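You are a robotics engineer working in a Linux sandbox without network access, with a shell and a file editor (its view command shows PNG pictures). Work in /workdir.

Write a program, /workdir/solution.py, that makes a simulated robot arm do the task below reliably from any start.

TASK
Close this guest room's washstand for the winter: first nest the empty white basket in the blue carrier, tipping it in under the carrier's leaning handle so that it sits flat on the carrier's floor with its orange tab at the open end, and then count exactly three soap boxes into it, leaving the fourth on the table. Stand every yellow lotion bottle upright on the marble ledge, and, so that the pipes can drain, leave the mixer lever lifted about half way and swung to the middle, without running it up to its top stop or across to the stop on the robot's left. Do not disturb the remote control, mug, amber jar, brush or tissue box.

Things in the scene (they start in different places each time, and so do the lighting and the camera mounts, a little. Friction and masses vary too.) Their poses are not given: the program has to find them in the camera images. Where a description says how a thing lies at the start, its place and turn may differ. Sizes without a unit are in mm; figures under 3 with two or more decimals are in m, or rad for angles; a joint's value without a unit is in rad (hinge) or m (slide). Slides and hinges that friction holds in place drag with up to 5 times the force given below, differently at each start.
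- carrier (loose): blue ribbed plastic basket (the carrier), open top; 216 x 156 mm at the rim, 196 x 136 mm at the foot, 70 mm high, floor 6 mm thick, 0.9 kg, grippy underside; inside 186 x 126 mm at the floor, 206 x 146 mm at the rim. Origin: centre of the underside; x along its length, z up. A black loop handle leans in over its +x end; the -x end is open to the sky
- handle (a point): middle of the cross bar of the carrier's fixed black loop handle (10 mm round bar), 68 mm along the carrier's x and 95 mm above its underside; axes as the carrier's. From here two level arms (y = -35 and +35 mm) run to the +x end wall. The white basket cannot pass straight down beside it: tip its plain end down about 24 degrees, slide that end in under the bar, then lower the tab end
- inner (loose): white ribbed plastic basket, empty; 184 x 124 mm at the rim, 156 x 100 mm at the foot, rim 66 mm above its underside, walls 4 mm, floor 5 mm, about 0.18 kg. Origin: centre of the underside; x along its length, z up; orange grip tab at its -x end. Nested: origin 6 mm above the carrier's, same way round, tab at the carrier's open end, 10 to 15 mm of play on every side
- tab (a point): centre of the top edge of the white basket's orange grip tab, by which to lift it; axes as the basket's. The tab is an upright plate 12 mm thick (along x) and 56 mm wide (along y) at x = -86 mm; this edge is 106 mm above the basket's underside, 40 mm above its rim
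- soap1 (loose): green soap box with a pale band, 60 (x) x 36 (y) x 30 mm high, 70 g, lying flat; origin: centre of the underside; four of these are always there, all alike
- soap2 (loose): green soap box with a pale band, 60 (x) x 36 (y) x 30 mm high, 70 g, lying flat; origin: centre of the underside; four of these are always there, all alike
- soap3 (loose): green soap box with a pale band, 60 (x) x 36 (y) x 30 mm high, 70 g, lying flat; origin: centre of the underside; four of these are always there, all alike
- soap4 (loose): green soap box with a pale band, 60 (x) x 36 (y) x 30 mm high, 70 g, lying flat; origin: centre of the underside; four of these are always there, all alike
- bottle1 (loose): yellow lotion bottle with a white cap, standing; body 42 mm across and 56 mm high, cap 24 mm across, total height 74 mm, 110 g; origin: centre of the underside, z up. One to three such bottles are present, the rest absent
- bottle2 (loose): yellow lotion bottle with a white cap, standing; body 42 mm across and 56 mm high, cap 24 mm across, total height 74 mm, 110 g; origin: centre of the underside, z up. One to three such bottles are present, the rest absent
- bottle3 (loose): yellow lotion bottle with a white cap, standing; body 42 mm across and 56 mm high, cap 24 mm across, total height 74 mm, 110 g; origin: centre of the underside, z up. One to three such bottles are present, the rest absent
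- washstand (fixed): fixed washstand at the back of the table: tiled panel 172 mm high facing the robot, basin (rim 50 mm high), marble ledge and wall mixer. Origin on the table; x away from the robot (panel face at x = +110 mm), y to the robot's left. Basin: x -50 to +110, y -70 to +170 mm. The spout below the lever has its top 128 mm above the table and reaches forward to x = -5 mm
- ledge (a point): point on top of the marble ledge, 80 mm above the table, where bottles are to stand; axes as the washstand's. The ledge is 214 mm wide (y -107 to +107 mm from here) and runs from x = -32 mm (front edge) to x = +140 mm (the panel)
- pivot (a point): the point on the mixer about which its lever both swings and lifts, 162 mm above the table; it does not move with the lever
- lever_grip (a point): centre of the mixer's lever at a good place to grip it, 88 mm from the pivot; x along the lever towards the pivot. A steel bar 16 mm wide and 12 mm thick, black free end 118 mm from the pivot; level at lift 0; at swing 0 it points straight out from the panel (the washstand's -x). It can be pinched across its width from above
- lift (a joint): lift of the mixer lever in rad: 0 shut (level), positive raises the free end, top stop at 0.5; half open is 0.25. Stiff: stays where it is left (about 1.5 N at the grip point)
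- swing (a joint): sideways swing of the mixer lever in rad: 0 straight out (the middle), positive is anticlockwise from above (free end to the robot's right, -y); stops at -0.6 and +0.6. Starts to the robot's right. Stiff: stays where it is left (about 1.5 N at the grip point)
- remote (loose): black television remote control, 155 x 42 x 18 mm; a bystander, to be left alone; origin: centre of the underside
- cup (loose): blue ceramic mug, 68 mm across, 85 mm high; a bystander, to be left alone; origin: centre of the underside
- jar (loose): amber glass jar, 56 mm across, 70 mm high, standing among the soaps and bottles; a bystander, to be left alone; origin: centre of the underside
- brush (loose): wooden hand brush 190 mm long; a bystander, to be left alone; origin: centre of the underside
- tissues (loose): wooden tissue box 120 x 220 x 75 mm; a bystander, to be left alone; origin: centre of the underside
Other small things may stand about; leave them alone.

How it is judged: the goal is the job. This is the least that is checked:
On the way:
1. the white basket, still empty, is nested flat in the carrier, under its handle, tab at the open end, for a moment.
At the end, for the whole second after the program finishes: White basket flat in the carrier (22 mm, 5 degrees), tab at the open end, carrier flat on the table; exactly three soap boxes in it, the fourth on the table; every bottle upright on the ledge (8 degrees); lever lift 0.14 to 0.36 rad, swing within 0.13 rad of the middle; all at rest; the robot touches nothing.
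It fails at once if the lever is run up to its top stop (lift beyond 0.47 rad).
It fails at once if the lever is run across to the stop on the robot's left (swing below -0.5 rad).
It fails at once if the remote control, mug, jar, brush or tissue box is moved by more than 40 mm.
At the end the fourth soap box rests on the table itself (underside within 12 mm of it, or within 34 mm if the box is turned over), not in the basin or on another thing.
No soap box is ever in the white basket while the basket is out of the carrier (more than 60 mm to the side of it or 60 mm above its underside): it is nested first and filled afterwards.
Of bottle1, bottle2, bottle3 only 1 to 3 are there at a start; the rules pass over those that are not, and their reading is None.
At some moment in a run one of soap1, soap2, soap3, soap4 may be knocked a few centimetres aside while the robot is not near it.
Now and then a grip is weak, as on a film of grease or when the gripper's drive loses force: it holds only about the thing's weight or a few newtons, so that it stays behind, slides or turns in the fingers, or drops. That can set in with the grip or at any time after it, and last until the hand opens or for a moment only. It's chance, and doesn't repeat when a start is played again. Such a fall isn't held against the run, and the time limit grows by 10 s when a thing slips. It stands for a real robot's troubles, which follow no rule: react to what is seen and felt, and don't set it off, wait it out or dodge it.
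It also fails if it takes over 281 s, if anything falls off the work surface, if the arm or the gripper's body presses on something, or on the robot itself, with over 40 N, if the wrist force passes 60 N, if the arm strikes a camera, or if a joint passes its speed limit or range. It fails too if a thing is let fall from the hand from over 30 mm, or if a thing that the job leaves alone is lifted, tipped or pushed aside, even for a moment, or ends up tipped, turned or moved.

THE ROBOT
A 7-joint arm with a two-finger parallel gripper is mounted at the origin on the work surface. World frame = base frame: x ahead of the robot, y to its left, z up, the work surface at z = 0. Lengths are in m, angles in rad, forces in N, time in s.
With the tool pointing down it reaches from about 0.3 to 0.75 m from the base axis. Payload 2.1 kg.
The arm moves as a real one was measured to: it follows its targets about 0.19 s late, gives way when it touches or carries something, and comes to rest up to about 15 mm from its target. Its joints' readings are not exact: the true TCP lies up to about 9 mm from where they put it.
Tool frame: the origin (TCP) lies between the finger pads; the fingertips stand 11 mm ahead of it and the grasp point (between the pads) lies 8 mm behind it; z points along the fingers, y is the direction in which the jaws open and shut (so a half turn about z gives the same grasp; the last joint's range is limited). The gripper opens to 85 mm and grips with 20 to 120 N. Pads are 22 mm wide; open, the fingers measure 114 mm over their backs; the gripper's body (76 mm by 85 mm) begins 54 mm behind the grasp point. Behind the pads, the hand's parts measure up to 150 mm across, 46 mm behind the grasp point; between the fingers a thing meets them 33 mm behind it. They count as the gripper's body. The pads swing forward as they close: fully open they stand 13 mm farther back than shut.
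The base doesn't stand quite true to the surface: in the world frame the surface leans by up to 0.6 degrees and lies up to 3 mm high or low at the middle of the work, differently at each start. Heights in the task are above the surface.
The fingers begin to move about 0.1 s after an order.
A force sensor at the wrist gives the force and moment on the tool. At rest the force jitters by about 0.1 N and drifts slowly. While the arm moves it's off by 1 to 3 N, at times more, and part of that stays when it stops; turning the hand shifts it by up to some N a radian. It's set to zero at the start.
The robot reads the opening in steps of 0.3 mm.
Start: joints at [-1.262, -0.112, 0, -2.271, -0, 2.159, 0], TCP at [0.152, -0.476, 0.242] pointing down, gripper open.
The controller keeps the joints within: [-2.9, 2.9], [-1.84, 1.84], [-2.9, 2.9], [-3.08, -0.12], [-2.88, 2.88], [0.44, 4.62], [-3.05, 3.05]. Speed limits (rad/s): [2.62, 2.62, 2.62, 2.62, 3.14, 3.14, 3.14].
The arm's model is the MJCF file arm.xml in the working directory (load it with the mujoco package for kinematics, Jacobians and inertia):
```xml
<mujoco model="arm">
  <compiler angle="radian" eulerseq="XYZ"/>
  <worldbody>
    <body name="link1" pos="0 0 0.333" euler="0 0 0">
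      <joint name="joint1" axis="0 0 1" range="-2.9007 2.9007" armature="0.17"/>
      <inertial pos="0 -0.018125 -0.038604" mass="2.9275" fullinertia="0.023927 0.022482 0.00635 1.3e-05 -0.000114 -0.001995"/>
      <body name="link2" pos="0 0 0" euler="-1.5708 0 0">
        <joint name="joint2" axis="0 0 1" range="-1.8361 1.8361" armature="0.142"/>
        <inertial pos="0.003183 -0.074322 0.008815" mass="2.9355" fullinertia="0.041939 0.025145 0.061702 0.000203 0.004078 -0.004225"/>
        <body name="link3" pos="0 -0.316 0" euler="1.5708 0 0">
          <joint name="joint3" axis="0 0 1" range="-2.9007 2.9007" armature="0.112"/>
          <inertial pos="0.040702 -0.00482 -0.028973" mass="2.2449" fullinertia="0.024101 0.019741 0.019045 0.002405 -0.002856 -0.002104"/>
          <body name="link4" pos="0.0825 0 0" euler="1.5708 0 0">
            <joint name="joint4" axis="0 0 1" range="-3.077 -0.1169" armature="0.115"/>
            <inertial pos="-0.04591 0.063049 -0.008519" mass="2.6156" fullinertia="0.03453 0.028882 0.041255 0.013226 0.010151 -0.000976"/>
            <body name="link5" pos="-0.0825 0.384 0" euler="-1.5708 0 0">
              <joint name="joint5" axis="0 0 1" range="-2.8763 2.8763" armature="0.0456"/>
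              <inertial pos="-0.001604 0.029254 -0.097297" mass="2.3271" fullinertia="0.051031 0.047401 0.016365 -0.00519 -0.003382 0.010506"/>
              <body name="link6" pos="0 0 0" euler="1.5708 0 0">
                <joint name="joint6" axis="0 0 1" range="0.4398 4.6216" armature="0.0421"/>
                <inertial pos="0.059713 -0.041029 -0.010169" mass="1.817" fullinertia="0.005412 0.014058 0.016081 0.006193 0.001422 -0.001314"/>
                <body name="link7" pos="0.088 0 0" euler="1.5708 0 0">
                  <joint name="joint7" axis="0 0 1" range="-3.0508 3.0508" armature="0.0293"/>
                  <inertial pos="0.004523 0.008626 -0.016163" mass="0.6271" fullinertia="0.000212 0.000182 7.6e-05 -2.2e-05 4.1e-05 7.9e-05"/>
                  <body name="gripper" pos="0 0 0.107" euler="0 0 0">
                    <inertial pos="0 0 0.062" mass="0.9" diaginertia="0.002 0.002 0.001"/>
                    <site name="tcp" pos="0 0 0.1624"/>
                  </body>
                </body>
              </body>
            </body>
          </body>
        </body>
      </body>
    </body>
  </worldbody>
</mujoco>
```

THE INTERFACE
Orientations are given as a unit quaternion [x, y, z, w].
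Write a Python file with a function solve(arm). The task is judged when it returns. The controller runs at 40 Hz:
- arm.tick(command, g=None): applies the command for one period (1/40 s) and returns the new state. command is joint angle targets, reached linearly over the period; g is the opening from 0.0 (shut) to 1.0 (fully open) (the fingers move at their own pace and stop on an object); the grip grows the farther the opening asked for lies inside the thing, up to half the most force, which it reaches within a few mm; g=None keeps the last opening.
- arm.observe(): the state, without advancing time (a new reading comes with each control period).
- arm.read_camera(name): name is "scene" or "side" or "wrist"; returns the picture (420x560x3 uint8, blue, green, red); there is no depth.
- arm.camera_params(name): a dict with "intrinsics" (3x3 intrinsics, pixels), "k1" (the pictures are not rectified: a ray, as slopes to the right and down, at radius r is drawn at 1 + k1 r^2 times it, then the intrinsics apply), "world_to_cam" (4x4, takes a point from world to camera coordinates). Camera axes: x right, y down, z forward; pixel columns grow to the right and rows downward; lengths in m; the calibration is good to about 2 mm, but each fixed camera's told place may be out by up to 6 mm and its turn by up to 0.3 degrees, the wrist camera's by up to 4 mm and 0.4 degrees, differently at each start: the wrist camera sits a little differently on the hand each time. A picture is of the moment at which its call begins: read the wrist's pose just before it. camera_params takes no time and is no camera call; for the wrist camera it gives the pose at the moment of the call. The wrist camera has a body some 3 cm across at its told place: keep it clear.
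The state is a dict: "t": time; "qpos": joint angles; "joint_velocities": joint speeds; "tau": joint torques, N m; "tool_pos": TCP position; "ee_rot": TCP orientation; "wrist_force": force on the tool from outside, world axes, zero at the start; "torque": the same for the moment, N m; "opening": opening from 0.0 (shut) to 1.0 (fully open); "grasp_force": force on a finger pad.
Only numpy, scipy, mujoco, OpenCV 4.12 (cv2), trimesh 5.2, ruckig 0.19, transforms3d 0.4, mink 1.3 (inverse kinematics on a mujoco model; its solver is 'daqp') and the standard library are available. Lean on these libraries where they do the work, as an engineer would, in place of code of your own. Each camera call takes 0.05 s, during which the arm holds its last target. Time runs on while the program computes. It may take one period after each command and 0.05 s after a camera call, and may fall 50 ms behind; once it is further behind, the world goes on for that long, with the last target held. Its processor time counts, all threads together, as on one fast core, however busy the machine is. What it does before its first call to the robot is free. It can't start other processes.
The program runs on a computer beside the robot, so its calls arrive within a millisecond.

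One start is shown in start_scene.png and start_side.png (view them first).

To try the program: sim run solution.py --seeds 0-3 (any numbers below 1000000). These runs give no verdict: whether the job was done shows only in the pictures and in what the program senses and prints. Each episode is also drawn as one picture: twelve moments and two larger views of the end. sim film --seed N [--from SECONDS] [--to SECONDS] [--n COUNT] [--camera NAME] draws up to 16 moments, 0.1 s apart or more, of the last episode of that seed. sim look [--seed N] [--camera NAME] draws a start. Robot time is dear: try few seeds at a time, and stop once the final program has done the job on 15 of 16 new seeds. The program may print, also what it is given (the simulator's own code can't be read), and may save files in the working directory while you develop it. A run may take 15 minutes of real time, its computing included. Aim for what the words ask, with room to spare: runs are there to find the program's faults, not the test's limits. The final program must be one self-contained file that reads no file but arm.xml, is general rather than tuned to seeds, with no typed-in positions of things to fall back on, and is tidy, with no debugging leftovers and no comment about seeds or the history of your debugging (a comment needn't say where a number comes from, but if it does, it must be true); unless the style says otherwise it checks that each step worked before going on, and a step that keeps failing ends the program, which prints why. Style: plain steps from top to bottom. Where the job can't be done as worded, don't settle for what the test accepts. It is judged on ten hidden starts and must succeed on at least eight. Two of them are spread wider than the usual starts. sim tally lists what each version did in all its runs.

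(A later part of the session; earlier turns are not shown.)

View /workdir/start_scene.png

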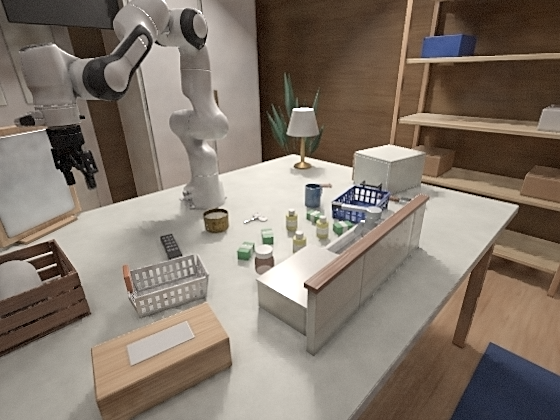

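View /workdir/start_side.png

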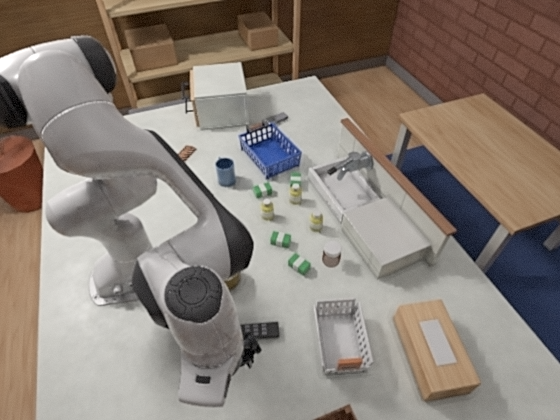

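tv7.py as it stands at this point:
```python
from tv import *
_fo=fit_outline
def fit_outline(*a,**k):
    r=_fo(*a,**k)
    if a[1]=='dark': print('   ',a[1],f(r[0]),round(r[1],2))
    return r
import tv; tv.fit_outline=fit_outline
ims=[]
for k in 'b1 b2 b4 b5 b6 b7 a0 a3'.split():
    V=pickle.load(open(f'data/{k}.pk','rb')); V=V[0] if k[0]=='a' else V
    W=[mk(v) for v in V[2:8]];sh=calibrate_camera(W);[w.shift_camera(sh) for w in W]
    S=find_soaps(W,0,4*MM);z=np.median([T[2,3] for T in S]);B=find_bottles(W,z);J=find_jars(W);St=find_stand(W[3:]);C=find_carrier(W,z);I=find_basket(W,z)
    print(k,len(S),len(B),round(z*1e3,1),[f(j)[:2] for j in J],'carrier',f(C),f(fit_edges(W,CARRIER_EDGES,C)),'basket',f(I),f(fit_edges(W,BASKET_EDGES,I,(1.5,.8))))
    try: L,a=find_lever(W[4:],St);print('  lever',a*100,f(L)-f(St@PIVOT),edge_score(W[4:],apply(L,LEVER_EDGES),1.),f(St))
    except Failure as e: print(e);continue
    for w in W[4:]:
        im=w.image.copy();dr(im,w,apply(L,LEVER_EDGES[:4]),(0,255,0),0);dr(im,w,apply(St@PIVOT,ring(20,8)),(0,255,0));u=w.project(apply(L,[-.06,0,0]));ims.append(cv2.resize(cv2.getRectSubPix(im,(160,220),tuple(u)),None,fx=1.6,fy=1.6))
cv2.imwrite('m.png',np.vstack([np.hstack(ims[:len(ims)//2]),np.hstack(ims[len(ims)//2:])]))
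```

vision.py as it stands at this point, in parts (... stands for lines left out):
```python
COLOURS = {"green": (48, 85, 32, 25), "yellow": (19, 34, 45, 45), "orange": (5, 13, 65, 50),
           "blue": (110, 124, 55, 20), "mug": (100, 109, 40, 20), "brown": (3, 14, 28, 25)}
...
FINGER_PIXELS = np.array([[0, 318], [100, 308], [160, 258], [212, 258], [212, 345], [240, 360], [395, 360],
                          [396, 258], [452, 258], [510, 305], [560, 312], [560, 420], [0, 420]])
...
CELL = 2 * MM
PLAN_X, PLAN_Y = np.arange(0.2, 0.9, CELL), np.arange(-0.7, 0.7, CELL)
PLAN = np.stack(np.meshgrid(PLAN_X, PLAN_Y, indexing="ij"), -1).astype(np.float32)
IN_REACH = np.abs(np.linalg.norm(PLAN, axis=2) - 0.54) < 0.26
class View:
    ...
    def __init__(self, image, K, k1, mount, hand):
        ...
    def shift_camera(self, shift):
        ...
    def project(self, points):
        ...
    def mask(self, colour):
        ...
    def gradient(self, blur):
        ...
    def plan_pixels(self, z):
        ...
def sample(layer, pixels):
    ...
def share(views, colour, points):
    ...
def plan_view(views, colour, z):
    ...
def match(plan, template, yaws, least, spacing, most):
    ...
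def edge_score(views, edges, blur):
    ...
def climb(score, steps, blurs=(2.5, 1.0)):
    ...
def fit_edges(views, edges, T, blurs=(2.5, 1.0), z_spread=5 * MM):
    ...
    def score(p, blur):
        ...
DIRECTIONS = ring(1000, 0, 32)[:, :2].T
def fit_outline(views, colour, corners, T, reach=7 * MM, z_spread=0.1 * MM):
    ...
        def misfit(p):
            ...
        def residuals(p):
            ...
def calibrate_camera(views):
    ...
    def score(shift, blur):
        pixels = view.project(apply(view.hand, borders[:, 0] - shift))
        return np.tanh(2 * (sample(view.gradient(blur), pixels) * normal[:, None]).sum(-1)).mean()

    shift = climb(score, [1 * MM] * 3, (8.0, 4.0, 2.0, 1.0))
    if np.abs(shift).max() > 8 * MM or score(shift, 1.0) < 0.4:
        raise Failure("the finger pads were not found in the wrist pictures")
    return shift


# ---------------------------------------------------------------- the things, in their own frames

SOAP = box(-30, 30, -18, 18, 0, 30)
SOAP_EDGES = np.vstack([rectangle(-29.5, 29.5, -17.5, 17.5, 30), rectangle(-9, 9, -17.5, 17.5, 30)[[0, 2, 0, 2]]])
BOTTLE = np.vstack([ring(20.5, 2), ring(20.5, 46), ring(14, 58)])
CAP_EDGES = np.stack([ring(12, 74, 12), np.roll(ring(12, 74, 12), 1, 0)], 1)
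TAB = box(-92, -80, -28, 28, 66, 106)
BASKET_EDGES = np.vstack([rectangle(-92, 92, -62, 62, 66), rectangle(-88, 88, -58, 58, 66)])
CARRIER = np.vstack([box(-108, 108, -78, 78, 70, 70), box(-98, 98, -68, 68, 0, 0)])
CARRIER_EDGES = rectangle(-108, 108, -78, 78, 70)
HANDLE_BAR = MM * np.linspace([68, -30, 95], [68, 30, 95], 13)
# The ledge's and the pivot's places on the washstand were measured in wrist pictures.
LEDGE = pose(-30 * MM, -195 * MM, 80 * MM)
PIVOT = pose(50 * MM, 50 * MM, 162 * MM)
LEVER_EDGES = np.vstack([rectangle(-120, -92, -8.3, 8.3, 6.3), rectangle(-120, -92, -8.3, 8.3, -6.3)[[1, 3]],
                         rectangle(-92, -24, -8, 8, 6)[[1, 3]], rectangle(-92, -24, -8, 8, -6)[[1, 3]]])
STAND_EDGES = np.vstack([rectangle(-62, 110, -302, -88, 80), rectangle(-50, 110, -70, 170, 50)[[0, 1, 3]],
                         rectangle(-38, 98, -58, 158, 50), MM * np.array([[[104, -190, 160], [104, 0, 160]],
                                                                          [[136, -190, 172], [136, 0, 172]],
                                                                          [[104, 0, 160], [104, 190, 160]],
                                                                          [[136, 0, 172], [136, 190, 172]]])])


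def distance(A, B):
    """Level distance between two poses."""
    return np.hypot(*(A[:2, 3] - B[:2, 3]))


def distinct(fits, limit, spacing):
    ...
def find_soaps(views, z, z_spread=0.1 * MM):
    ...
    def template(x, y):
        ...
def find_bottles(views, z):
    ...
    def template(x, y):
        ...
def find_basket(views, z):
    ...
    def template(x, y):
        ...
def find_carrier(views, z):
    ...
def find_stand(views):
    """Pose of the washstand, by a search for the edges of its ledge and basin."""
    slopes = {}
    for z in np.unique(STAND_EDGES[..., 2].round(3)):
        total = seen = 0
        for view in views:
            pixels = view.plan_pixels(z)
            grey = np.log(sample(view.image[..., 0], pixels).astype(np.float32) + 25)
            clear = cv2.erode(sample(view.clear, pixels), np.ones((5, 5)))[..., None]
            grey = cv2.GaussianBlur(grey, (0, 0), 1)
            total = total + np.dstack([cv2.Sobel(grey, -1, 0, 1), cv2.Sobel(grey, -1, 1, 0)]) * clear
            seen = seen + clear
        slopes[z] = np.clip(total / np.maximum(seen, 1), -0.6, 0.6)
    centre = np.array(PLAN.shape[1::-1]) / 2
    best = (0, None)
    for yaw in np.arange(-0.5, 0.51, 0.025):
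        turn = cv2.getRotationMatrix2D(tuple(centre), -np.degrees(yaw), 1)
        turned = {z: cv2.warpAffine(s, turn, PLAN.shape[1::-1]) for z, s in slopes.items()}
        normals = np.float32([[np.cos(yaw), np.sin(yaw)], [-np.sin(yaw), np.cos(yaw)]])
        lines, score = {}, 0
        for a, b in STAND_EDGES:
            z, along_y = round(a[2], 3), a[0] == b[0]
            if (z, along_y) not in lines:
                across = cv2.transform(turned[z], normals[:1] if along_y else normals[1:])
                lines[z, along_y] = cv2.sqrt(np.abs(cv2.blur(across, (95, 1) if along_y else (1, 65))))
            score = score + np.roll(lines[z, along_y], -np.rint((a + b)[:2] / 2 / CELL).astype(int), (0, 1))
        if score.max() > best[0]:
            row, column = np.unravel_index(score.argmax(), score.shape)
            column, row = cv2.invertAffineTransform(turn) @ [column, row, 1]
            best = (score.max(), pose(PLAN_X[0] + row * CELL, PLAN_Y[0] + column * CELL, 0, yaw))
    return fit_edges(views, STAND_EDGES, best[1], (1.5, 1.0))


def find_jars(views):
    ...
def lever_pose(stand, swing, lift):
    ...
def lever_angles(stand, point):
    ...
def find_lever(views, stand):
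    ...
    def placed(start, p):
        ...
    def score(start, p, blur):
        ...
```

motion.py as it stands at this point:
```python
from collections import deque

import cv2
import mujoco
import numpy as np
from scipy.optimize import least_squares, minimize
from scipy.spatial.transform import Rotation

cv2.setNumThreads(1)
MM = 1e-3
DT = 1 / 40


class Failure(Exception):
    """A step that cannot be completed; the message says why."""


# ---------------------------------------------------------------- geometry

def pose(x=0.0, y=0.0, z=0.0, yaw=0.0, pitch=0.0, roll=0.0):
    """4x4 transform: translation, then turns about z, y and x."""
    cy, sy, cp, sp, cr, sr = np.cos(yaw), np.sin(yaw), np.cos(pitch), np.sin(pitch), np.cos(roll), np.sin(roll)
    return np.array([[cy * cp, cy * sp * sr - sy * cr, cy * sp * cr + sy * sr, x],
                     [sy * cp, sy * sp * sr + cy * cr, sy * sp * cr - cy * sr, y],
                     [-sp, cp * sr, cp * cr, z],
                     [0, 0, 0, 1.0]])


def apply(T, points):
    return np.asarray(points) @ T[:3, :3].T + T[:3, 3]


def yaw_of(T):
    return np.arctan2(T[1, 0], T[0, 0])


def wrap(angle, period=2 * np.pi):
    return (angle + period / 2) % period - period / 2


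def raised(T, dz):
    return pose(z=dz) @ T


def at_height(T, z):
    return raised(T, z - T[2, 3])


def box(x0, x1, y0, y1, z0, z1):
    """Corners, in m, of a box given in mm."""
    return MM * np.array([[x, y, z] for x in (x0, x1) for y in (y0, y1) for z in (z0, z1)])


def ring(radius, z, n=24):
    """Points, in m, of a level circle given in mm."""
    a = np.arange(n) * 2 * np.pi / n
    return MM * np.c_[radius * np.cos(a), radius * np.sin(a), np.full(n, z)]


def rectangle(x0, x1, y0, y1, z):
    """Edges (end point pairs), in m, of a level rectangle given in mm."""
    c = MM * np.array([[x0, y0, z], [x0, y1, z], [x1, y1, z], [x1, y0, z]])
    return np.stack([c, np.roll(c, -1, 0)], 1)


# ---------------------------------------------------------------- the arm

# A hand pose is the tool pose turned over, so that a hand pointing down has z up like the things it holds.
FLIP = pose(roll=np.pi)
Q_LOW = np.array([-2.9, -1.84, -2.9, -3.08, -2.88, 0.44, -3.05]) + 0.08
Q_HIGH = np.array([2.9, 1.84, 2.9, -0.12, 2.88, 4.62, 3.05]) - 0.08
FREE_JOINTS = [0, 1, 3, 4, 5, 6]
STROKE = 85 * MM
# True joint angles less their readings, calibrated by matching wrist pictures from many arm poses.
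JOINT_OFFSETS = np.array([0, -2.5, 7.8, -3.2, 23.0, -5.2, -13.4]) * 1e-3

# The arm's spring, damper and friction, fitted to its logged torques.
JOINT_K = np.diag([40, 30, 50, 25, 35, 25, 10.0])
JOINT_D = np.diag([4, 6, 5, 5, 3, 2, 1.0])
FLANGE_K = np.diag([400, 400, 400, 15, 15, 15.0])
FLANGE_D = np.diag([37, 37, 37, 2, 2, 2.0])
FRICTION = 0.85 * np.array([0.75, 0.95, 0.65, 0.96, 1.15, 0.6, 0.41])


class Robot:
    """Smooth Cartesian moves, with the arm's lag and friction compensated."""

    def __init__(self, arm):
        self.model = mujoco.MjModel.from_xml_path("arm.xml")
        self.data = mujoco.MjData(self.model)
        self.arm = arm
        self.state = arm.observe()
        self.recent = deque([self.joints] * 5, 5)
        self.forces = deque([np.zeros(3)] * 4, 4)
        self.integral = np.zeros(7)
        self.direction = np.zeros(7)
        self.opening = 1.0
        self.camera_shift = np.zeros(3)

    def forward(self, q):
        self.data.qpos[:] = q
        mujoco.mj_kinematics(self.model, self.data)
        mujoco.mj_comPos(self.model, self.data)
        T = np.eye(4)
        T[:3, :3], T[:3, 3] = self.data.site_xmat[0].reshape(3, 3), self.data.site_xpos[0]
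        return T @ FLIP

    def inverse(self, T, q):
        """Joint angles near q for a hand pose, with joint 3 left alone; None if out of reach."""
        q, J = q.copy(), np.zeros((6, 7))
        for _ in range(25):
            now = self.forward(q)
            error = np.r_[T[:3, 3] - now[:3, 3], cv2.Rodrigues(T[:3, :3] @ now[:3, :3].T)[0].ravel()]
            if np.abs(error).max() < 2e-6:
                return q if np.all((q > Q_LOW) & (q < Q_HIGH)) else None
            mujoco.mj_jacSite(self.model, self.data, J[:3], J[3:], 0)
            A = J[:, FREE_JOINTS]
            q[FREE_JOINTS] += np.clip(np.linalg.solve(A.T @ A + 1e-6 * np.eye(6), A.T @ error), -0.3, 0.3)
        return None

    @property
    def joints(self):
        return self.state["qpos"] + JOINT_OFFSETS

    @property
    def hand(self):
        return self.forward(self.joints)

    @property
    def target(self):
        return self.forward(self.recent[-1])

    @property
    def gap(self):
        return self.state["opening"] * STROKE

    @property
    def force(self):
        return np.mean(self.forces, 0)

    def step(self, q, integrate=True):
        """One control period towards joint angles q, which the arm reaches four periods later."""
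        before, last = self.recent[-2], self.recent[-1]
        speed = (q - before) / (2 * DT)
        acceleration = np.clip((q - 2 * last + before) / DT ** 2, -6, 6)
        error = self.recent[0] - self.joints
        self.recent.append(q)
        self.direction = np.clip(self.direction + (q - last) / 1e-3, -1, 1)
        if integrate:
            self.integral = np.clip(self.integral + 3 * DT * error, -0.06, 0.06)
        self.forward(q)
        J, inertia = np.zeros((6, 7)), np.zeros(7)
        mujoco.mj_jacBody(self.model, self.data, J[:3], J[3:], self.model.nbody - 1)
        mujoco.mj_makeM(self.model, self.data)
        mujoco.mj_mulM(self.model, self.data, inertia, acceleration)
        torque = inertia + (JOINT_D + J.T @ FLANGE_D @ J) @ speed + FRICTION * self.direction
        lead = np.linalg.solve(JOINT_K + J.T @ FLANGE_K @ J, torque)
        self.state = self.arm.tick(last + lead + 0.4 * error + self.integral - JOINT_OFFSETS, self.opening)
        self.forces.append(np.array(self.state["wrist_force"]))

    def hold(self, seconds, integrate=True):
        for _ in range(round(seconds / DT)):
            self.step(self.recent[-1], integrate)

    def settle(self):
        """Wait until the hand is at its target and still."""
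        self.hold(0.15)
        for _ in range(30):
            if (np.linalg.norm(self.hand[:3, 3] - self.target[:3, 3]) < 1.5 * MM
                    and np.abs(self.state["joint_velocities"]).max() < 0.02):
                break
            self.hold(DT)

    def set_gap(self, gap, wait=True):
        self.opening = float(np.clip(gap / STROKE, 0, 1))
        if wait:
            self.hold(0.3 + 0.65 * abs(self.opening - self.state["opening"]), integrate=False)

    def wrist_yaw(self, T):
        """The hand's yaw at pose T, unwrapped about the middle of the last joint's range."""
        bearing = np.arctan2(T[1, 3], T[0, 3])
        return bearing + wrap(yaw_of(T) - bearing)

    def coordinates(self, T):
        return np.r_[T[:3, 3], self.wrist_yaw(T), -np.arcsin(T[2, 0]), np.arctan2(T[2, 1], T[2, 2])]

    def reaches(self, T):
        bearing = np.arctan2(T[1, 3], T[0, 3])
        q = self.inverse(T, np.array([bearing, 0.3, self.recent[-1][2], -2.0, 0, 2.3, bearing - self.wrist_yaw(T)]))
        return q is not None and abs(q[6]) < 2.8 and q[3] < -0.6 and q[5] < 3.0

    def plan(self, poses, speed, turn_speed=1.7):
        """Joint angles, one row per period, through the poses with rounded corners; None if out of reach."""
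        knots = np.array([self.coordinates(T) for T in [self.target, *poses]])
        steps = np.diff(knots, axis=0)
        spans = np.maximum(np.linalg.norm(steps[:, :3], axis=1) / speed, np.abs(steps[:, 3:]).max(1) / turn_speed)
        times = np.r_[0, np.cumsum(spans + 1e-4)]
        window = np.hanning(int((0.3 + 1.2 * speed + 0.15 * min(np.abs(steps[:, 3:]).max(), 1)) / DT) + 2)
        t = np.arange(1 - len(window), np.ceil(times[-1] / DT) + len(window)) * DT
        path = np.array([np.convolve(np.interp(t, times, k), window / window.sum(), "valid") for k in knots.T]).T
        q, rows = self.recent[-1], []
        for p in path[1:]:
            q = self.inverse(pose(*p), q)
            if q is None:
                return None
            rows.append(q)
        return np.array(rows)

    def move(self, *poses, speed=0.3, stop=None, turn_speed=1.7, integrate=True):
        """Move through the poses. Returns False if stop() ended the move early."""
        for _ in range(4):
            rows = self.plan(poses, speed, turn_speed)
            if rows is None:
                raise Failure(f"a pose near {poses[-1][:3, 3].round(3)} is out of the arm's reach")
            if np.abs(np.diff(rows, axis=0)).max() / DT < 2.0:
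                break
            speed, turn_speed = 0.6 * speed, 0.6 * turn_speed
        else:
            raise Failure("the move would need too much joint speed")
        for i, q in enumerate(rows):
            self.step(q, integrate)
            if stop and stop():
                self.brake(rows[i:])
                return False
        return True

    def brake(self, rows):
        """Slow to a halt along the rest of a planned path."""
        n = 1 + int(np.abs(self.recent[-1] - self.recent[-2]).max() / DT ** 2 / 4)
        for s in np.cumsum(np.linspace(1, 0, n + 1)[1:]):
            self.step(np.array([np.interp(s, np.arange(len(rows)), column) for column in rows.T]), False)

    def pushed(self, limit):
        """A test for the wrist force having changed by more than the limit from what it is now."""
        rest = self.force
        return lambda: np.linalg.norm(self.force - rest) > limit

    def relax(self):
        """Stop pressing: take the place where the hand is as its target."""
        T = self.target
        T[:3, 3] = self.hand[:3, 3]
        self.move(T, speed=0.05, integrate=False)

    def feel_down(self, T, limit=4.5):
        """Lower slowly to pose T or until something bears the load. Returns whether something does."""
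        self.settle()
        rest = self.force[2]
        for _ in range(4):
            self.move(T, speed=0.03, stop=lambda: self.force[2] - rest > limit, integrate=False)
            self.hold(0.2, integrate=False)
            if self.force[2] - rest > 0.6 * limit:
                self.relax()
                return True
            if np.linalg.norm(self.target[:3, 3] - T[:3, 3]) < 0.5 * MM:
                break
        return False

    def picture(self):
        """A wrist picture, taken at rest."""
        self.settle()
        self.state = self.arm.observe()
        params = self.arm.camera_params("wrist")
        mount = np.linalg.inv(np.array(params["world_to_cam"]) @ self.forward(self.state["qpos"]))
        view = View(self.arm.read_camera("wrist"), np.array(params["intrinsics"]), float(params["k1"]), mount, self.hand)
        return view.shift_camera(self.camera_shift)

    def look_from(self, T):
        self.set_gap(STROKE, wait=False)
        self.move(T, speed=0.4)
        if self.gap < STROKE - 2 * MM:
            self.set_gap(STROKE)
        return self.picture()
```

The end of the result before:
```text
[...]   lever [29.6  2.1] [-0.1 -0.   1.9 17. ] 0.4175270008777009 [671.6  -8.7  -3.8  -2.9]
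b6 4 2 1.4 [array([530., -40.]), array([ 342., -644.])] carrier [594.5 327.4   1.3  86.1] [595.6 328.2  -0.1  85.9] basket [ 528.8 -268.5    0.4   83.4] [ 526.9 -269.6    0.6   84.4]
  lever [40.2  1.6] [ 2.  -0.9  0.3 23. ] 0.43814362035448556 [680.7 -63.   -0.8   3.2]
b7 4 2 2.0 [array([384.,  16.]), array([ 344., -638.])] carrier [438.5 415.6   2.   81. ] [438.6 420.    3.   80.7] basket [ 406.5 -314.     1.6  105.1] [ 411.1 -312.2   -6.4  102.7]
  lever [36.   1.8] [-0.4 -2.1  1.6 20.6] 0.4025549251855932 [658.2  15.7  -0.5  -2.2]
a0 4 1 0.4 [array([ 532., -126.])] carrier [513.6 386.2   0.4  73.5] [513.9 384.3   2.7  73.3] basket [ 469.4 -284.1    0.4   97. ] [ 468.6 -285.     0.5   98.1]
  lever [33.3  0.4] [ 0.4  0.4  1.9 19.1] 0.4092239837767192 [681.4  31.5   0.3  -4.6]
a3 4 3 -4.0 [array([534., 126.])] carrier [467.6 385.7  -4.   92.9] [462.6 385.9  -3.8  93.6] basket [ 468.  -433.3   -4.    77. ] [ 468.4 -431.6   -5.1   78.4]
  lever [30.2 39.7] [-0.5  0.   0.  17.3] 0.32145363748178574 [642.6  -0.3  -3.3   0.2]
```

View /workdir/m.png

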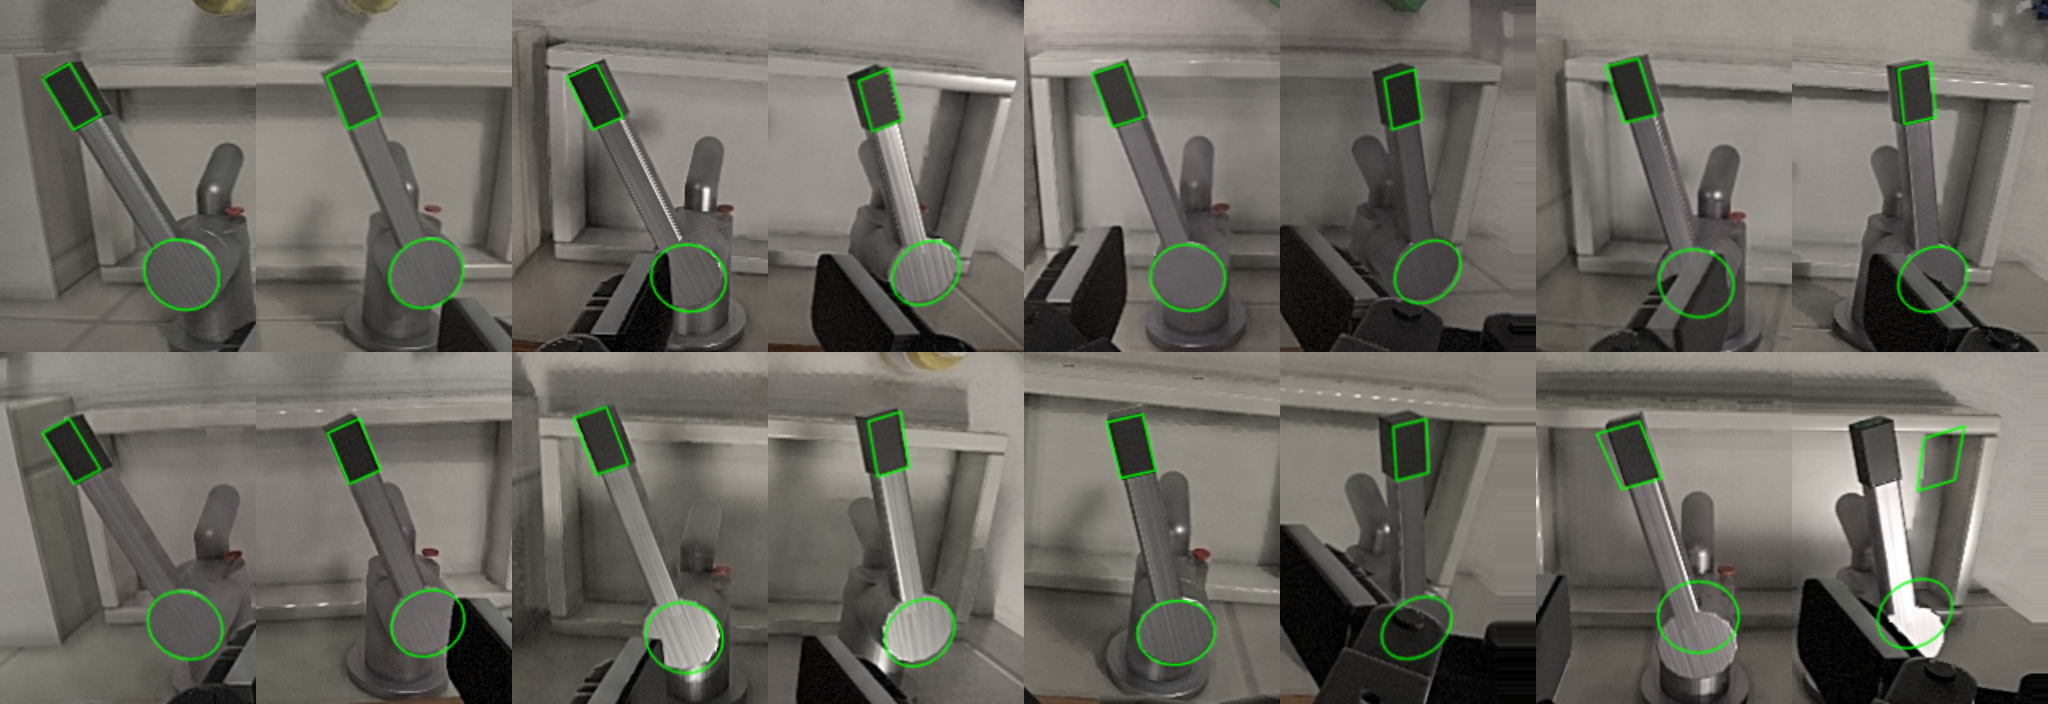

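```bash
cd /workdir; python - <<'E'
s=open('vision.py').read()
a=s.index("STAND_EDGES = ");b=s.index("def distance")
s=s[:a]+'''STAND_EDGES = np.vstack([rectangle(-62, 110, -302, -88, 80), rectangle(-50, 110, -70, 170, 50)[[0, 1, 3]],
                         rectangle(-38, 98, -58, 158, 50)])
CAPPING_X, CAPPING_Z = 119 * MM, 168 * MM


'''+s[b:]
s=s.replace("# The ledge's and the pivot's places on the washstand were measured in wrist pictures.","# The washstand's details (ledge, pivot, wooden capping of the panel) were measured in wrist pictures.")
s=s.replace("by a search for the edges of its ledge and basin","by a search for its wooden capping and the edges of its ledge and basin")
s=s.replace('''    centre = np.array(PLAN.shape[1::-1]) / 2
''','''    wood = plan_view(views, "orange", CAPPING_Z)
    centre = np.array(PLAN.shape[1::-1]) / 2
''')
s=s.replace('''        lines, score = {}, 0
''','''        strip = cv2.warpAffine(wood, turn, PLAN.shape[1::-1])
        strip = 2 * cv2.blur(strip, (250, 19)) - cv2.blur(strip, (250, 37))
        lines, score = {}, 5 * np.roll(strip, -round(CAPPING_X / CELL), 0)
''')
open('vision.py','w').write(s)
E
python tv7.py | grep lever
cat > job.py <<'E'


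# ---------------------------------------------------------------- what is where

LOOK_HEIGHT = 0.2
SURVEY_HEIGHT = 0.32
SURVEY = [(0.47, -0.40), (0.47, -0.15), (0.47, 0.10), (0.47, 0.35), (0.67, 0.12), (0.67, -0.12)]


def slab(x0, x1, y0, y1, z, step=6):
    """Points, in m, covering a level rectangle given in mm."""
    x, y = np.meshgrid(np.linspace(x0, x1, int((x1 - x0) / step) + 2), np.linspace(y0, y1, int((y1 - y0) / step) + 2))
    return MM * np.c_[x.ravel(), y.ravel(), np.full(x.size, z)]


def border(edges):
    return np.linspace(edges[:, 0], edges[:, 1], 36).reshape(-1, 3)


# Upper surfaces, which the hand has to keep clear of.
SOAP_TOP = slab(-30, 30, -18, 18, 30)
BOTTLE_TOP = np.vstack([ring(21, 56), ring(12, 74)])
JAR_TOP = np.vstack([ring(30, 70, 36), ring(15, 70)])
BASKET_TOP = np.vstack([border(BASKET_EDGES), slab(-92, -80, -28, 28, 106)])
CARRIER_TOP = np.vstack([border(CARRIER_EDGES), slab(63, 113, -40, 40, 100)])
STAND_TOP = np.vstack([slab(-62, 110, -302, -88, 80, 10), slab(-50, 110, -70, 170, 50, 10), slab(104, 136, -330, 260, 172, 10)])
LEVER_TOP = slab(-120, 20, -9, 9, 7)


class Scene:
    """Poses of the things, from a survey with the wrist camera."""

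    def __init__(self, robot):
        views = [robot.look_from(pose(x, y, SURVEY_HEIGHT)) for x, y in SURVEY]
        robot.camera_shift = calibrate_camera(views)
        views = [view.shift_camera(robot.camera_shift) for view in views]
        self.soaps = find_soaps(views, 0.0, 4 * MM)
        if len(self.soaps) < 3:
            raise Failure(f"only {len(self.soaps)} soap boxes were found")
        self.table = float(np.clip(np.median([T[2, 3] for T in self.soaps]), -6 * MM, 6 * MM))
        self.bottles = find_bottles(views, self.table)
        self.basket = find_basket(views, self.table)
        self.carrier = find_carrier(views, self.table)
        self.stand = find_stand(views[-2:])
        self.lever = find_lever(views[-2:], self.stand)[0]
        self.on_ledge = []
        self.vacant = [T[:2, 3] for T in self.bottles + self.soaps]
        tops = [apply(T, JAR_TOP) for T in find_jars(views)]
        for colour, z, top in (("mug", 0.07, 0.085), ("dark", 0.018, 0.02)):
            cells = cv2.morphologyEx(np.uint8(plan_view(views, colour, z) > 0.8), cv2.MORPH_OPEN, np.ones((3, 3)))
            cells = PLAN[::3, ::3][(cells * IN_REACH)[::3, ::3] > 0]
            tops.append(np.c_[cells, np.full(len(cells), top)])
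        self.bystanders = np.vstack(tops)

    def obstacles(self, without=None):
        """Points on the upper surfaces of everything known, but for the thing at pose `without`."""
        things = [(self.stand, STAND_TOP), (self.lever, LEVER_TOP), (self.carrier, CARRIER_TOP), (self.basket, BASKET_TOP)]
        things += [(T, SOAP_TOP) for T in self.soaps] + [(T, BOTTLE_TOP) for T in self.bottles + self.on_ledge]
        return np.vstack([self.bystanders] + [apply(T, top) for T, top in things if T is not without])

    def on_table(self, things):
        """Those of the things that are neither in the carrier nor on the washstand."""
        def inside(T, frame, x0, x1, y0, y1):
            x, y, _ = apply(np.linalg.inv(frame), T[:3, 3]) / MM
            return x0 < x < x1 and y0 < y < y1
        return [T for T in things
                if not inside(T, self.carrier, -108, 108, -78, 78) and not inside(T, self.stand, -55, 140, -302, 170)]

    def resurvey(self, robot):
        """Look again for the soap boxes and bottles on the table."""
        robot.move(at_height(robot.target, max(robot.target[2, 3], LOOK_HEIGHT)))
        places = [(0.5, -0.18), (0.5, 0.0), (0.5, 0.18)][::1 if robot.target[1, 3] < 0 else -1]
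        views = [robot.look_from(pose(x, y, SURVEY_HEIGHT)) for x, y in places]
        self.soaps = self.on_table(find_soaps(views, self.table))
        self.bottles = self.on_table(find_bottles(views, self.table))
        return views

    def refresh(self, view, known, found):
        """Replace known poses by those seen in a closer view. Returns the indices of those replaced."""
        free, replaced = set(range(len(known))), []
        found = self.on_table(found)
        for gap, i, j in sorted((distance(a, b), i, j) for i, a in enumerate(known) for j, b in enumerate(found)):
            if gap < 70 * MM and i in free and found[j] is not None:
                known[i], found[j] = found[j], None
                free.remove(i)
                replaced.append(i)
        return replaced


# ---------------------------------------------------------------- picking and carrying

def fingertip(gap):
    """Height of the fingertips in the hand's frame; the pads swing back as they open."""
    return MM * (46.3 - np.sqrt(57.5 ** 2 - (gap / MM / 2 - 5.5) ** 2))


def clearance(T, gap, points):
    """Least distance from the points to the hand at pose T, and to its way out along its axis."""
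    x, y, z = apply(np.linalg.inv(T), points[np.hypot(*(points[:, :2] - T[:2, 3]).T) < 0.16]).T / MM
    half, tip = gap / MM / 2, fingertip(gap) / MM
    # Middle and half size along x, half size along y, underside: pads, their backs, knuckles, body, camera, wrist.
    parts = np.array([[0, 11, half + 8, tip], [0, 11, half + 15, tip + 10], [0, 20, half + 33, tip + 42],
                      [0, 38, 45, 62], [0, 20, 66, 62], [-65, 27, 28, 112], [0, 50, 50, 160]])[..., None]
    outside = np.stack([np.abs(x - parts[:, 0]) - parts[:, 1], np.abs(y) - parts[:, 2], parts[:, 3] - z])
    gaps = np.linalg.norm(np.maximum(outside, 0), axis=0) + np.minimum(outside.max(0), 0)
    return MM * gaps.min(initial=50)


def best_pose(robot, options, gap, points):
    """The reachable hand pose with most room, preferring an upright hand and little turning. Returns it and its room."""
    def merit(option):
        T, room = option
        turn = abs(robot.wrist_yaw(T) - robot.wrist_yaw(robot.target))
        twist = abs(robot.wrist_yaw(T) - np.arctan2(T[1, 3], T[0, 3]))
        return min(room / MM, 12) - 10 * np.arccos(min(T[2, 2], 1)) - 0.3 * turn - 0.3 * twist
    for T, room in sorted(((T, clearance(T, gap, points)) for T in options), key=merit, reverse=True):
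        if robot.reaches(T) and robot.reaches(backed_off(T, LOOK_HEIGHT)):
            return T, room
    raise Failure(f"no hand pose near {options[0][:3, 3].round(3)} is in the arm's reach")


def backed_off(T, z):
    """The hand pose drawn back along its own axis to height z."""
    return T @ pose(z=(z - T[2, 3]) / T[2, 2])


def upright(T):
    return pose(*T[:3, 3], yaw_of(T))


def grip(robot, T, gap, width):
    """Come down along the hand's axis to pose T and close. Returns whether something of that width is held."""
    robot.set_gap(gap, wait=False)
    robot.move(backed_off(T, max(robot.target[2, 3] - 0.02, T[2, 3] + 0.09)), T @ pose(z=0.055), speed=0.2)
    robot.settle()
    arrived = robot.move(T, speed=0.07, stop=robot.pushed(7))
    if not arrived:
        robot.hold(0.2, integrate=False)
        arrived = np.linalg.norm(robot.hand[:3, 3] - T[:3, 3]) < 4 * MM
    if arrived:
        robot.settle()
        robot.set_gap(0, wait=False)
        robot.hold(0.45 + 8 * (gap - width), integrate=False)
        if abs(robot.gap - width) < 5 * MM:
            return True
    let_go(robot, gap)
    return False


def let_go(robot, gap):
    """Open to the gap and draw back to looking height."""
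    robot.set_gap(gap)
    T = robot.target
    robot.move(T @ pose(z=0.02), speed=0.08)
    robot.move(backed_off(T, max(LOOK_HEIGHT, T[2, 3] + 0.06)), speed=0.25)


def slipped(robot):
    """A test for the fingers having moved from where they now hold a thing."""
    gap = robot.gap
    return lambda: abs(robot.gap - gap) > 5 * MM


def route(scene, start, end, radius):
    """Level way points from start to end that keep a given distance in front of the washstand."""
    to_stand = np.linalg.inv(scene.stand)
    a, b = apply(to_stand, start), apply(to_stand, end)
    lane, low, high = -0.07 - radius, -0.302 - radius, 0.17 + radius
    line = np.linspace(a, b, 40)
    if not np.any((line[:, 0] > lane) & (line[:, 1] > low) & (line[:, 1] < high)):
        return [start, end]
    turns = [apply(scene.stand, [lane, np.clip(p[1], low, high), p[2]]) for p in (a, b) if p[0] > lane]
    return [start, *turns, end]


def carry(robot, scene, held, goal, radius, stop):
    """Lift the thing held (its pose in the hand's frame) over everything on its way, to above its goal.

    Returns whether it got there."""
    start = robot.target @ held
    way = route(scene, start[:3, 3], goal[:3, 3], radius)
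    track = np.vstack([np.linspace(a, b, 25) for a, b in zip(way, way[1:])])[:, :2]
    points = scene.obstacles()
    near = cKDTree(track).query(points[:, :2])[0] < radius - 0.035
    height = max(points[near & (points[:, 2] < 0.14), 2].max(initial=0), goal[2, 3], 0.075) + 0.025
    to_hand = np.linalg.inv(held)
    first = backed_off(robot.target, robot.target[2, 3] + height - start[2, 3])
    last = at_height(goal, height) @ to_hand
    yaw0, yaw1 = robot.wrist_yaw(first), robot.wrist_yaw(last)
    covered = np.cumsum(np.linalg.norm(np.diff(way, axis=0), axis=1) + 1e-6)
    turns = [pose(p[0], p[1], height, yaw_of(start) + (yaw1 - yaw0) * part) @ to_hand
             for p, part in zip(way[1:-1], covered / covered[-1])]
    return (robot.move(robot.target @ pose(z=0.015), speed=0.06, stop=stop)
            and robot.move(first, *turns, last, speed=0.22, stop=stop, turn_speed=1.4))


# ---------------------------------------------------------------- step 1: nest the basket

TAB_GRIP = pose(-86 * MM, 0, 89 * MM)
# The basket's way in: x and z of its origin in the carrier's frame, in mm, and its tilt in degrees.
WAY_IN = [(-57, 125, 24), (-57, 61, 24), (-32, 53, 24), (-19, 43, 20), (-13, 28, 12), (-6, 19, 3), (-5, 17, 0)]


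def look_at_both_ends(robot, T, hand_yaw):
    """Two views of a basket or the carrier, from above its two ends."""
    ends = [pose(*apply(T, [x, 0, 0.24]), hand_yaw) @ pose(0.035) for x in (-0.05, 0.05)]
    return [robot.look_from(end) for end in sorted(ends, key=lambda end: distance(end, robot.target))]


def measure_carrier(robot, scene, hand_yaw):
    views = look_at_both_ends(robot, scene.carrier, hand_yaw)
    scene.carrier = fit_edges(views, CARRIER_EDGES, find_carrier(views, scene.table))
    return views


def measure_basket(views, z):
    return fit_edges(views, BASKET_EDGES, find_basket(views, z), (1.5, 0.8))


def is_nested(scene):
    T = np.linalg.inv(scene.carrier) @ scene.basket
    return np.abs(T[:2, 3]).max() < 18 * MM and abs(T[2, 3] - 6 * MM) < 6 * MM and abs(yaw_of(T)) < 0.25


def nest_basket(robot, scene):
    sides = [TAB_GRIP @ pose(yaw=turn) for turn in (-np.pi / 2, np.pi / 2)]
    sides = [side for side in sides if robot.reaches(scene.basket @ side) and robot.reaches(scene.carrier @ side)]
    if not sides:
        raise Failure("the basket's tab cannot be taken in a way that suits the carrier")
    side = min(sides, key=lambda side: abs(yaw_of(scene.carrier @ side)))
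    measure_carrier(robot, scene, yaw_of(scene.carrier @ side))
    for attempt in range(4):
        scene.basket = measure_basket(look_at_both_ends(robot, scene.basket, yaw_of(scene.basket @ side)), scene.table)
        if grip(robot, scene.basket @ side, 45 * MM, 12 * MM):
            held = np.linalg.inv(robot.hand) @ scene.basket
            sideways = apply(np.linalg.inv(side @ held), [0, 0, 0])[1]
            held = np.linalg.inv(side) @ pose(y=-sideways)
            way = [scene.carrier @ pose(x * MM, 0, z * MM, pitch=np.radians(tilt)) @ np.linalg.inv(held) for x, z, tilt in WAY_IN]
            lost = slipped(robot)
            scene.basket = pose(z=-1)
            robot.picture()
            if carry(robot, scene, held, scene.carrier @ pose(-0.057, 0, 0.1), 0.15, lost):
                robot.picture()
                robot.move(way[0], speed=0.1, turn_speed=0.6)
                robot.picture()
                pushed = robot.pushed(10)
                print(robot.move(*way[1:], speed=0.05, turn_speed=0.35, stop=lambda: lost() or pushed()))
                print(robot.feel_down(raised(way[-1], -18 * MM)), np.linalg.inv(scene.carrier) @ robot.hand @ held)
            let_go(robot, 45 * MM)
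        views = measure_carrier(robot, scene, yaw_of(scene.carrier @ side))
        scene.basket = measure_basket(views, scene.carrier[2, 3] + 6 * MM)
        print(np.linalg.inv(scene.carrier) @ scene.basket)
        if is_nested(scene):
            return
        break
    raise Failure("the basket could not be nested")


# ---------------------------------------------------------------- step 2: bottles onto the ledge

BOTTLE_GAP = 64 * MM
LEDGE_SPOTS = [pose(18 * MM, y * MM) for y in (-62, 0, 62)]


def plan_bottle_grip(robot, scene, bottle):
    options = [bottle @ pose(z=41 * MM, yaw=yaw, pitch=lean) for yaw in np.arange(24) * np.pi / 12 for lean in (0, -0.3, 0.3)]
    return best_pose(robot, options, BOTTLE_GAP, scene.obstacles(bottle))


def shelve_bottle(robot, scene):
    """Try to move one bottle to the ledge. Returns whether all went as planned."""
    plans = [plan_bottle_grip(robot, scene, bottle) for bottle in scene.bottles]
    i = max(range(len(plans)), key=lambda i: plans[i][1])
    view = robot.look_from(at_height(upright(plans[i][0]), LOOK_HEIGHT))
    scene.refresh(view, scene.soaps, find_soaps([view], scene.table))
    if i not in scene.refresh(view, scene.bottles, find_bottles([view], scene.table)):
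        return False
    T, room = plan_bottle_grip(robot, scene, scene.bottles[i])
    print("bottle room", room, T[2, 2])
    if not grip(robot, T, BOTTLE_GAP, 42 * MM):
        return False
    held = np.linalg.inv(T) @ scene.bottles.pop(i)
    spots = [scene.stand @ LEDGE @ spot for spot in LEDGE_SPOTS]
    spots = [spot for spot in spots if all(distance(spot, other) > 50 * MM for other in scene.on_ledge)]
    options = [spot @ pose(yaw=yaw) @ np.linalg.inv(held) for spot in spots[:1] for yaw in np.arange(24) * np.pi / 12]
    place, room = best_pose(robot, options, BOTTLE_GAP, scene.obstacles())
    lost = slipped(robot)
    if carry(robot, scene, held, place @ held, 0.085, lost):
        print("ledge", robot.feel_down(raised(place, -10 * MM)), (robot.hand @ np.linalg.inv(place))[2, 3])
    dropped = lost()
    let_go(robot, BOTTLE_GAP)
    if dropped:
        return False
    view = robot.look_from(at_height(upright(place), LOOK_HEIGHT + 0.04))
    standing = [T for T in find_bottles([view], (place @ held)[2, 3]) if distance(T, place @ held) < 25 * MM]
    print([distance(T, place @ held) for T in standing])
    scene.on_ledge += standing
    return bool(standing)


def shelve_bottles(robot, scene):
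    mishaps = 0
    while scene.bottles:
        if not shelve_bottle(robot, scene):
            mishaps += 1
            if mishaps > 4:
                raise Failure("the bottles could not be stood on the ledge")
            scene.resurvey(robot)


# ---------------------------------------------------------------- step 3: three soap boxes into the basket

SOAP_GAP = 76 * MM
SLOTS = [pose(x * MM, 0, 5 * MM, np.pi / 2) for x in (-47, -4, 39)]


def plan_soap_grip(robot, scene, soap):
    options = [soap @ pose(z=21 * MM, yaw=yaw, pitch=lean) for yaw in (-np.pi / 2, np.pi / 2) for lean in (0, -0.25, 0.25)]
    return best_pose(robot, options, SOAP_GAP, scene.obstacles(soap))


def soap_area(views, basket):
    """The green seen in the basket, in box tops."""
    return share(views, "green", apply(basket, slab(-80, 80, -52, 52, 35, 2))) * 160 * 104 / (42 * 36)


def pack_soap(robot, scene, slot):
    """Try to move one soap box into a slot of the basket. Returns whether all went as planned."""
    plans = [plan_soap_grip(robot, scene, soap) for soap in scene.soaps]
    i = max(range(len(plans)), key=lambda i: plans[i][1])
    view = robot.look_from(at_height(upright(plans[i][0]), LOOK_HEIGHT))
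    if i not in scene.refresh(view, scene.soaps, find_soaps([view], scene.table)):
        return False
    scene.soaps[i] = fit_edges([view], SOAP_EDGES, scene.soaps[i], (1.3, 0.8), 0.1 * MM)
    T, room = plan_soap_grip(robot, scene, scene.soaps[i])
    print("soap room", room, T[2, 2], [round(p[1] / MM) for p in plans])
    if not grip(robot, T, SOAP_GAP, 60 * MM):
        return False
    held = np.linalg.inv(T) @ scene.soaps.pop(i)
    options = [scene.basket @ slot @ pose(yaw=yaw) @ np.linalg.inv(held) for yaw in (0, np.pi)]
    place, room = best_pose(robot, options, 66 * MM, scene.obstacles())
    lost = slipped(robot)
    if carry(robot, scene, held, place @ held, 0.085, lost):
        robot.settle()
        pushed = robot.pushed(6)
        robot.move(raised(place, 15 * MM), speed=0.09, stop=lambda: lost() or pushed())
        print("slot", room, robot.feel_down(raised(place, -5 * MM), 3.5), (robot.hand @ np.linalg.inv(place))[2, 3])
    dropped = lost()
    let_go(robot, 68 * MM)
    view = robot.look_from(pose(*apply(scene.basket, [0, 0, LOOK_HEIGHT]), yaw_of(place)) @ pose(0.04))
    print("area", soap_area([view], scene.basket))
    return not dropped


def pack_soaps(robot, scene):
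    for slot in SLOTS:
        for attempt in range(3):
            if pack_soap(robot, scene, slot):
                break
            scene.resurvey(robot)


# ---------------------------------------------------------------- step 4: the lever

LEVER_GOAL = np.array([0.0, 0.25])
LEVER_GRIP = pose(-80 * MM, 0, 0 * MM)


def measure_lever(robot, scene):
    places = [scene.stand @ pose(0.01, y, 0.28) for y in (-0.04, 0.11)]
    views = [robot.look_from(T) for T in sorted(places, key=lambda T: distance(T, robot.target))]
    scene.lever, angles = find_lever(views, scene.stand)
    return angles


def set_lever(robot, scene):
    robot.move(at_height(robot.target, 0.26))
    for attempt in range(4):
        angles = measure_lever(robot, scene)
        print("lever", angles)
        if np.abs(angles - LEVER_GOAL).max() < 0.06:
            return
        if not grip(robot, scene.lever @ LEVER_GRIP, 44 * MM, 16 * MM):
            continue
        stand = scene.lever @ np.linalg.inv(lever_pose(np.eye(4), *angles))
        held = np.linalg.inv(scene.lever) @ robot.target
        offset = angles - lever_angles(stand, robot.hand[:3, 3])
        lost, pushed, aim = slipped(robot), robot.pushed(25), angles
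        for push in range(4):
            short = LEVER_GOAL - offset - lever_angles(stand, robot.hand[:3, 3])
            print(short, robot.force)
            if np.abs(short).max() < 0.02:
                break
            arc = [lever_pose(stand, *(aim + short * u)) @ held for u in np.linspace(0.2, 1, 5)]
            aim = aim + short
            if not robot.move(*arc, speed=0.03, stop=lambda: lost() or pushed(), integrate=False):
                break
            robot.hold(0.3, integrate=False)
        robot.relax()
        let_go(robot, 44 * MM)
    raise Failure("the lever could not be set")


def solve(arm):
    robot = Robot(arm)
    try:
        scene = Scene(robot)
        nest_basket(robot, scene)
        shelve_bottles(robot, scene)
        pack_soaps(robot, scene)
        set_lever(robot, scene)
    except Failure as failure:
        print(f"Stopped: {failure}.")
E
sed -i 's/^from scipy.spatial.transform import Rotation/from scipy.spatial import cKDTree/' motion.py; sed -i '1a from scipy.spatial.transform import Rotation' tv.py
cat > devtail.py <<'E'


import pickle as _pk, os as _os, time as _time
np.set_printoptions(precision=3, suppress=True, linewidth=160)
_V, _L, _S = [], [], {}
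def _wrap(name):
    fn = globals()[name]
    def w(*a, **k):
        t = _S['arm'].observe()['t']; r = fn(*a, **k)
        print(f"[{t:5.1f}-{_S['arm'].observe()['t']:5.1f}] {name} -> {r if isinstance(r,(bool,np.bool_,int,float,type(None))) else ''}"); return r
    globals()[name] = w
for _n in _os.environ.get('WRAP','grip carry nest_basket shelve_bottle pack_soap set_lever').split(): _wrap(_n)
_pic = Robot.picture
def _picture(self):
    v = _pic(self); _V.append((self.state['t'], v.image, v.K, v.k1, v.mount, v.hand, self.camera_shift.copy())); return v
Robot.picture = _picture
_step = Robot.step
def _st(self, q, integrate=True):
    _step(self, q, integrate); s = self.state
    _L.append(np.r_[s['t'], s['tool_pos'], s['wrist_force'], s['torque'], s['opening'], s['grasp_force'], s['qpos'], self.recent[0]])
Robot.step = _st
_solve = solve
def solve(arm):
    _S['arm'] = arm
    name = f'data/r{_os.getpid()}.pk'
    print(name)
    try: _solve(arm)
    finally: _pk.dump((_V, np.array(_L)), open(name, 'wb'))
E
cat > build.sh <<'E'
cat motion.py vision.py job.py > solution.py; cat solution.py devtail.py > dev.py
E
sh build.sh; sim run dev.py --seeds 0
```

```text
  lever [44.9  2.3] [ 2.3  0.7 -0.2 25.7] 0.43479563309238567 [651.  -63.8  -4.    0.5]
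  lever [47.6  1.2] [-0.1 -0.4  1.1 27.3] 0.42946811866747137 [674.7  18.   -2.6  -3.8]
  lever [33.5  1.3] [ 1.4  1.   0.7 19.2] 0.3934489280535321 [686.8  39.2  -1.4  -0.1]
  lever [29.   2.5] [ 0.5 -1.1 -0.4 16.6] 0.41714365070405296 [671.6  -8.9  -3.9  -2.8]
  lever [40.1  2.1] [ 2.2 -0.7  0.7 23. ] 0.4372664376601808 [680.5 -63.3  -1.7   3.3]
  lever [39.1  0.7] [-2.   1.5 -0.4 22.4] 0.4017000459053401 [658.1  15.6  -0.2  -2.1]
  lever [33.3  0.4] [ 0.4  0.4  1.9 19.1] 0.4092239837767192 [681.4  31.5   0.3  -4.6]
  lever [30.8  0.4] [-1.1  0.1  1.8 17.6] 0.434019729869616 [660.9  -0.3  -4.   -0.1]
seed 0: ran (131.74 s, 3.24 s of it while the program computed)
  peaks (forces smoothed over 0.04 s; joint_speed as a share of its limit): {'wrist_N': 13.37, 'joint_speed': 0.54}
  printed:
    data/r11405.pk
    [ 25.2- 28.6] grip -> True
    [ 28.8- 33.6] carry -> True
    True
    False [[ 1.    -0.    -0.005 -0.006]
     [ 0.     1.     0.002  0.001]
     [ 0.005 -0.002  1.     0.004]
     [ 0.     0.     0.     1.   ]]
    [[ 1.     0.001  0.    -0.007]
     [-0.001  1.     0.     0.001]
     [ 0.     0.     1.     0.006]
     [ 0.     0.     0.     1.   ]]
    [ 16.1- 47.1] nest_basket -> None
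    bottle room 0.01230452523268023 1.0
    [ 49.9- 53.1] grip -> True
    [ 53.1- 56.5] carry -> True
    ledge True -0.0008702270016269498
    [np.float64(0.0011707005456303965)]
    [ 47.1- 62.6] shelve_bottle -> True
    soap room 0.024348976987426982 1.0 [23, -2, 23, 3]
    [ 65.2- 68.5] grip -> True
    [ 68.5- 72.5] carry -> True
    slot -0.005000000000000029 True 0.002484705969504751
    area 1.1029435
    [ 62.6- 80.0] pack_soap -> True
    soap room 0.0234042042826347 1.0 [-10, 23, -8]
    [ 82.2- 85.4] grip -> True
    [ 85.4- 88.2] carry -> True
    slot -0.002197524691810401 True 0.002298391290271838
    area 2.1637838
    [ 80.0- 94.9] pack_soap -> True
    soap room 0.005491986507775639 1.0 [-10, -8]
    [ 97.5-100.8] grip -> True
    [100.8-104.6] carry -> True
    slot -0.006124936107081055 True 0.0021456337294065986
    area 3.268033
    [ 94.9-113.0] pack_soap -> True
    lever [0.315 0.013]
    [118.8-122.1] grip -> True
    [-0.315  0.237] [-10.314  -2.96    4.165]
    [-0.011  0.017] [-7.496 -1.299  0.488]
    lever [0.035 0.215]
    [113.0-130.4] set_lever -> None
seed 0 drawn, picture: /workdir/pics/film_13_0.png
1 run
```

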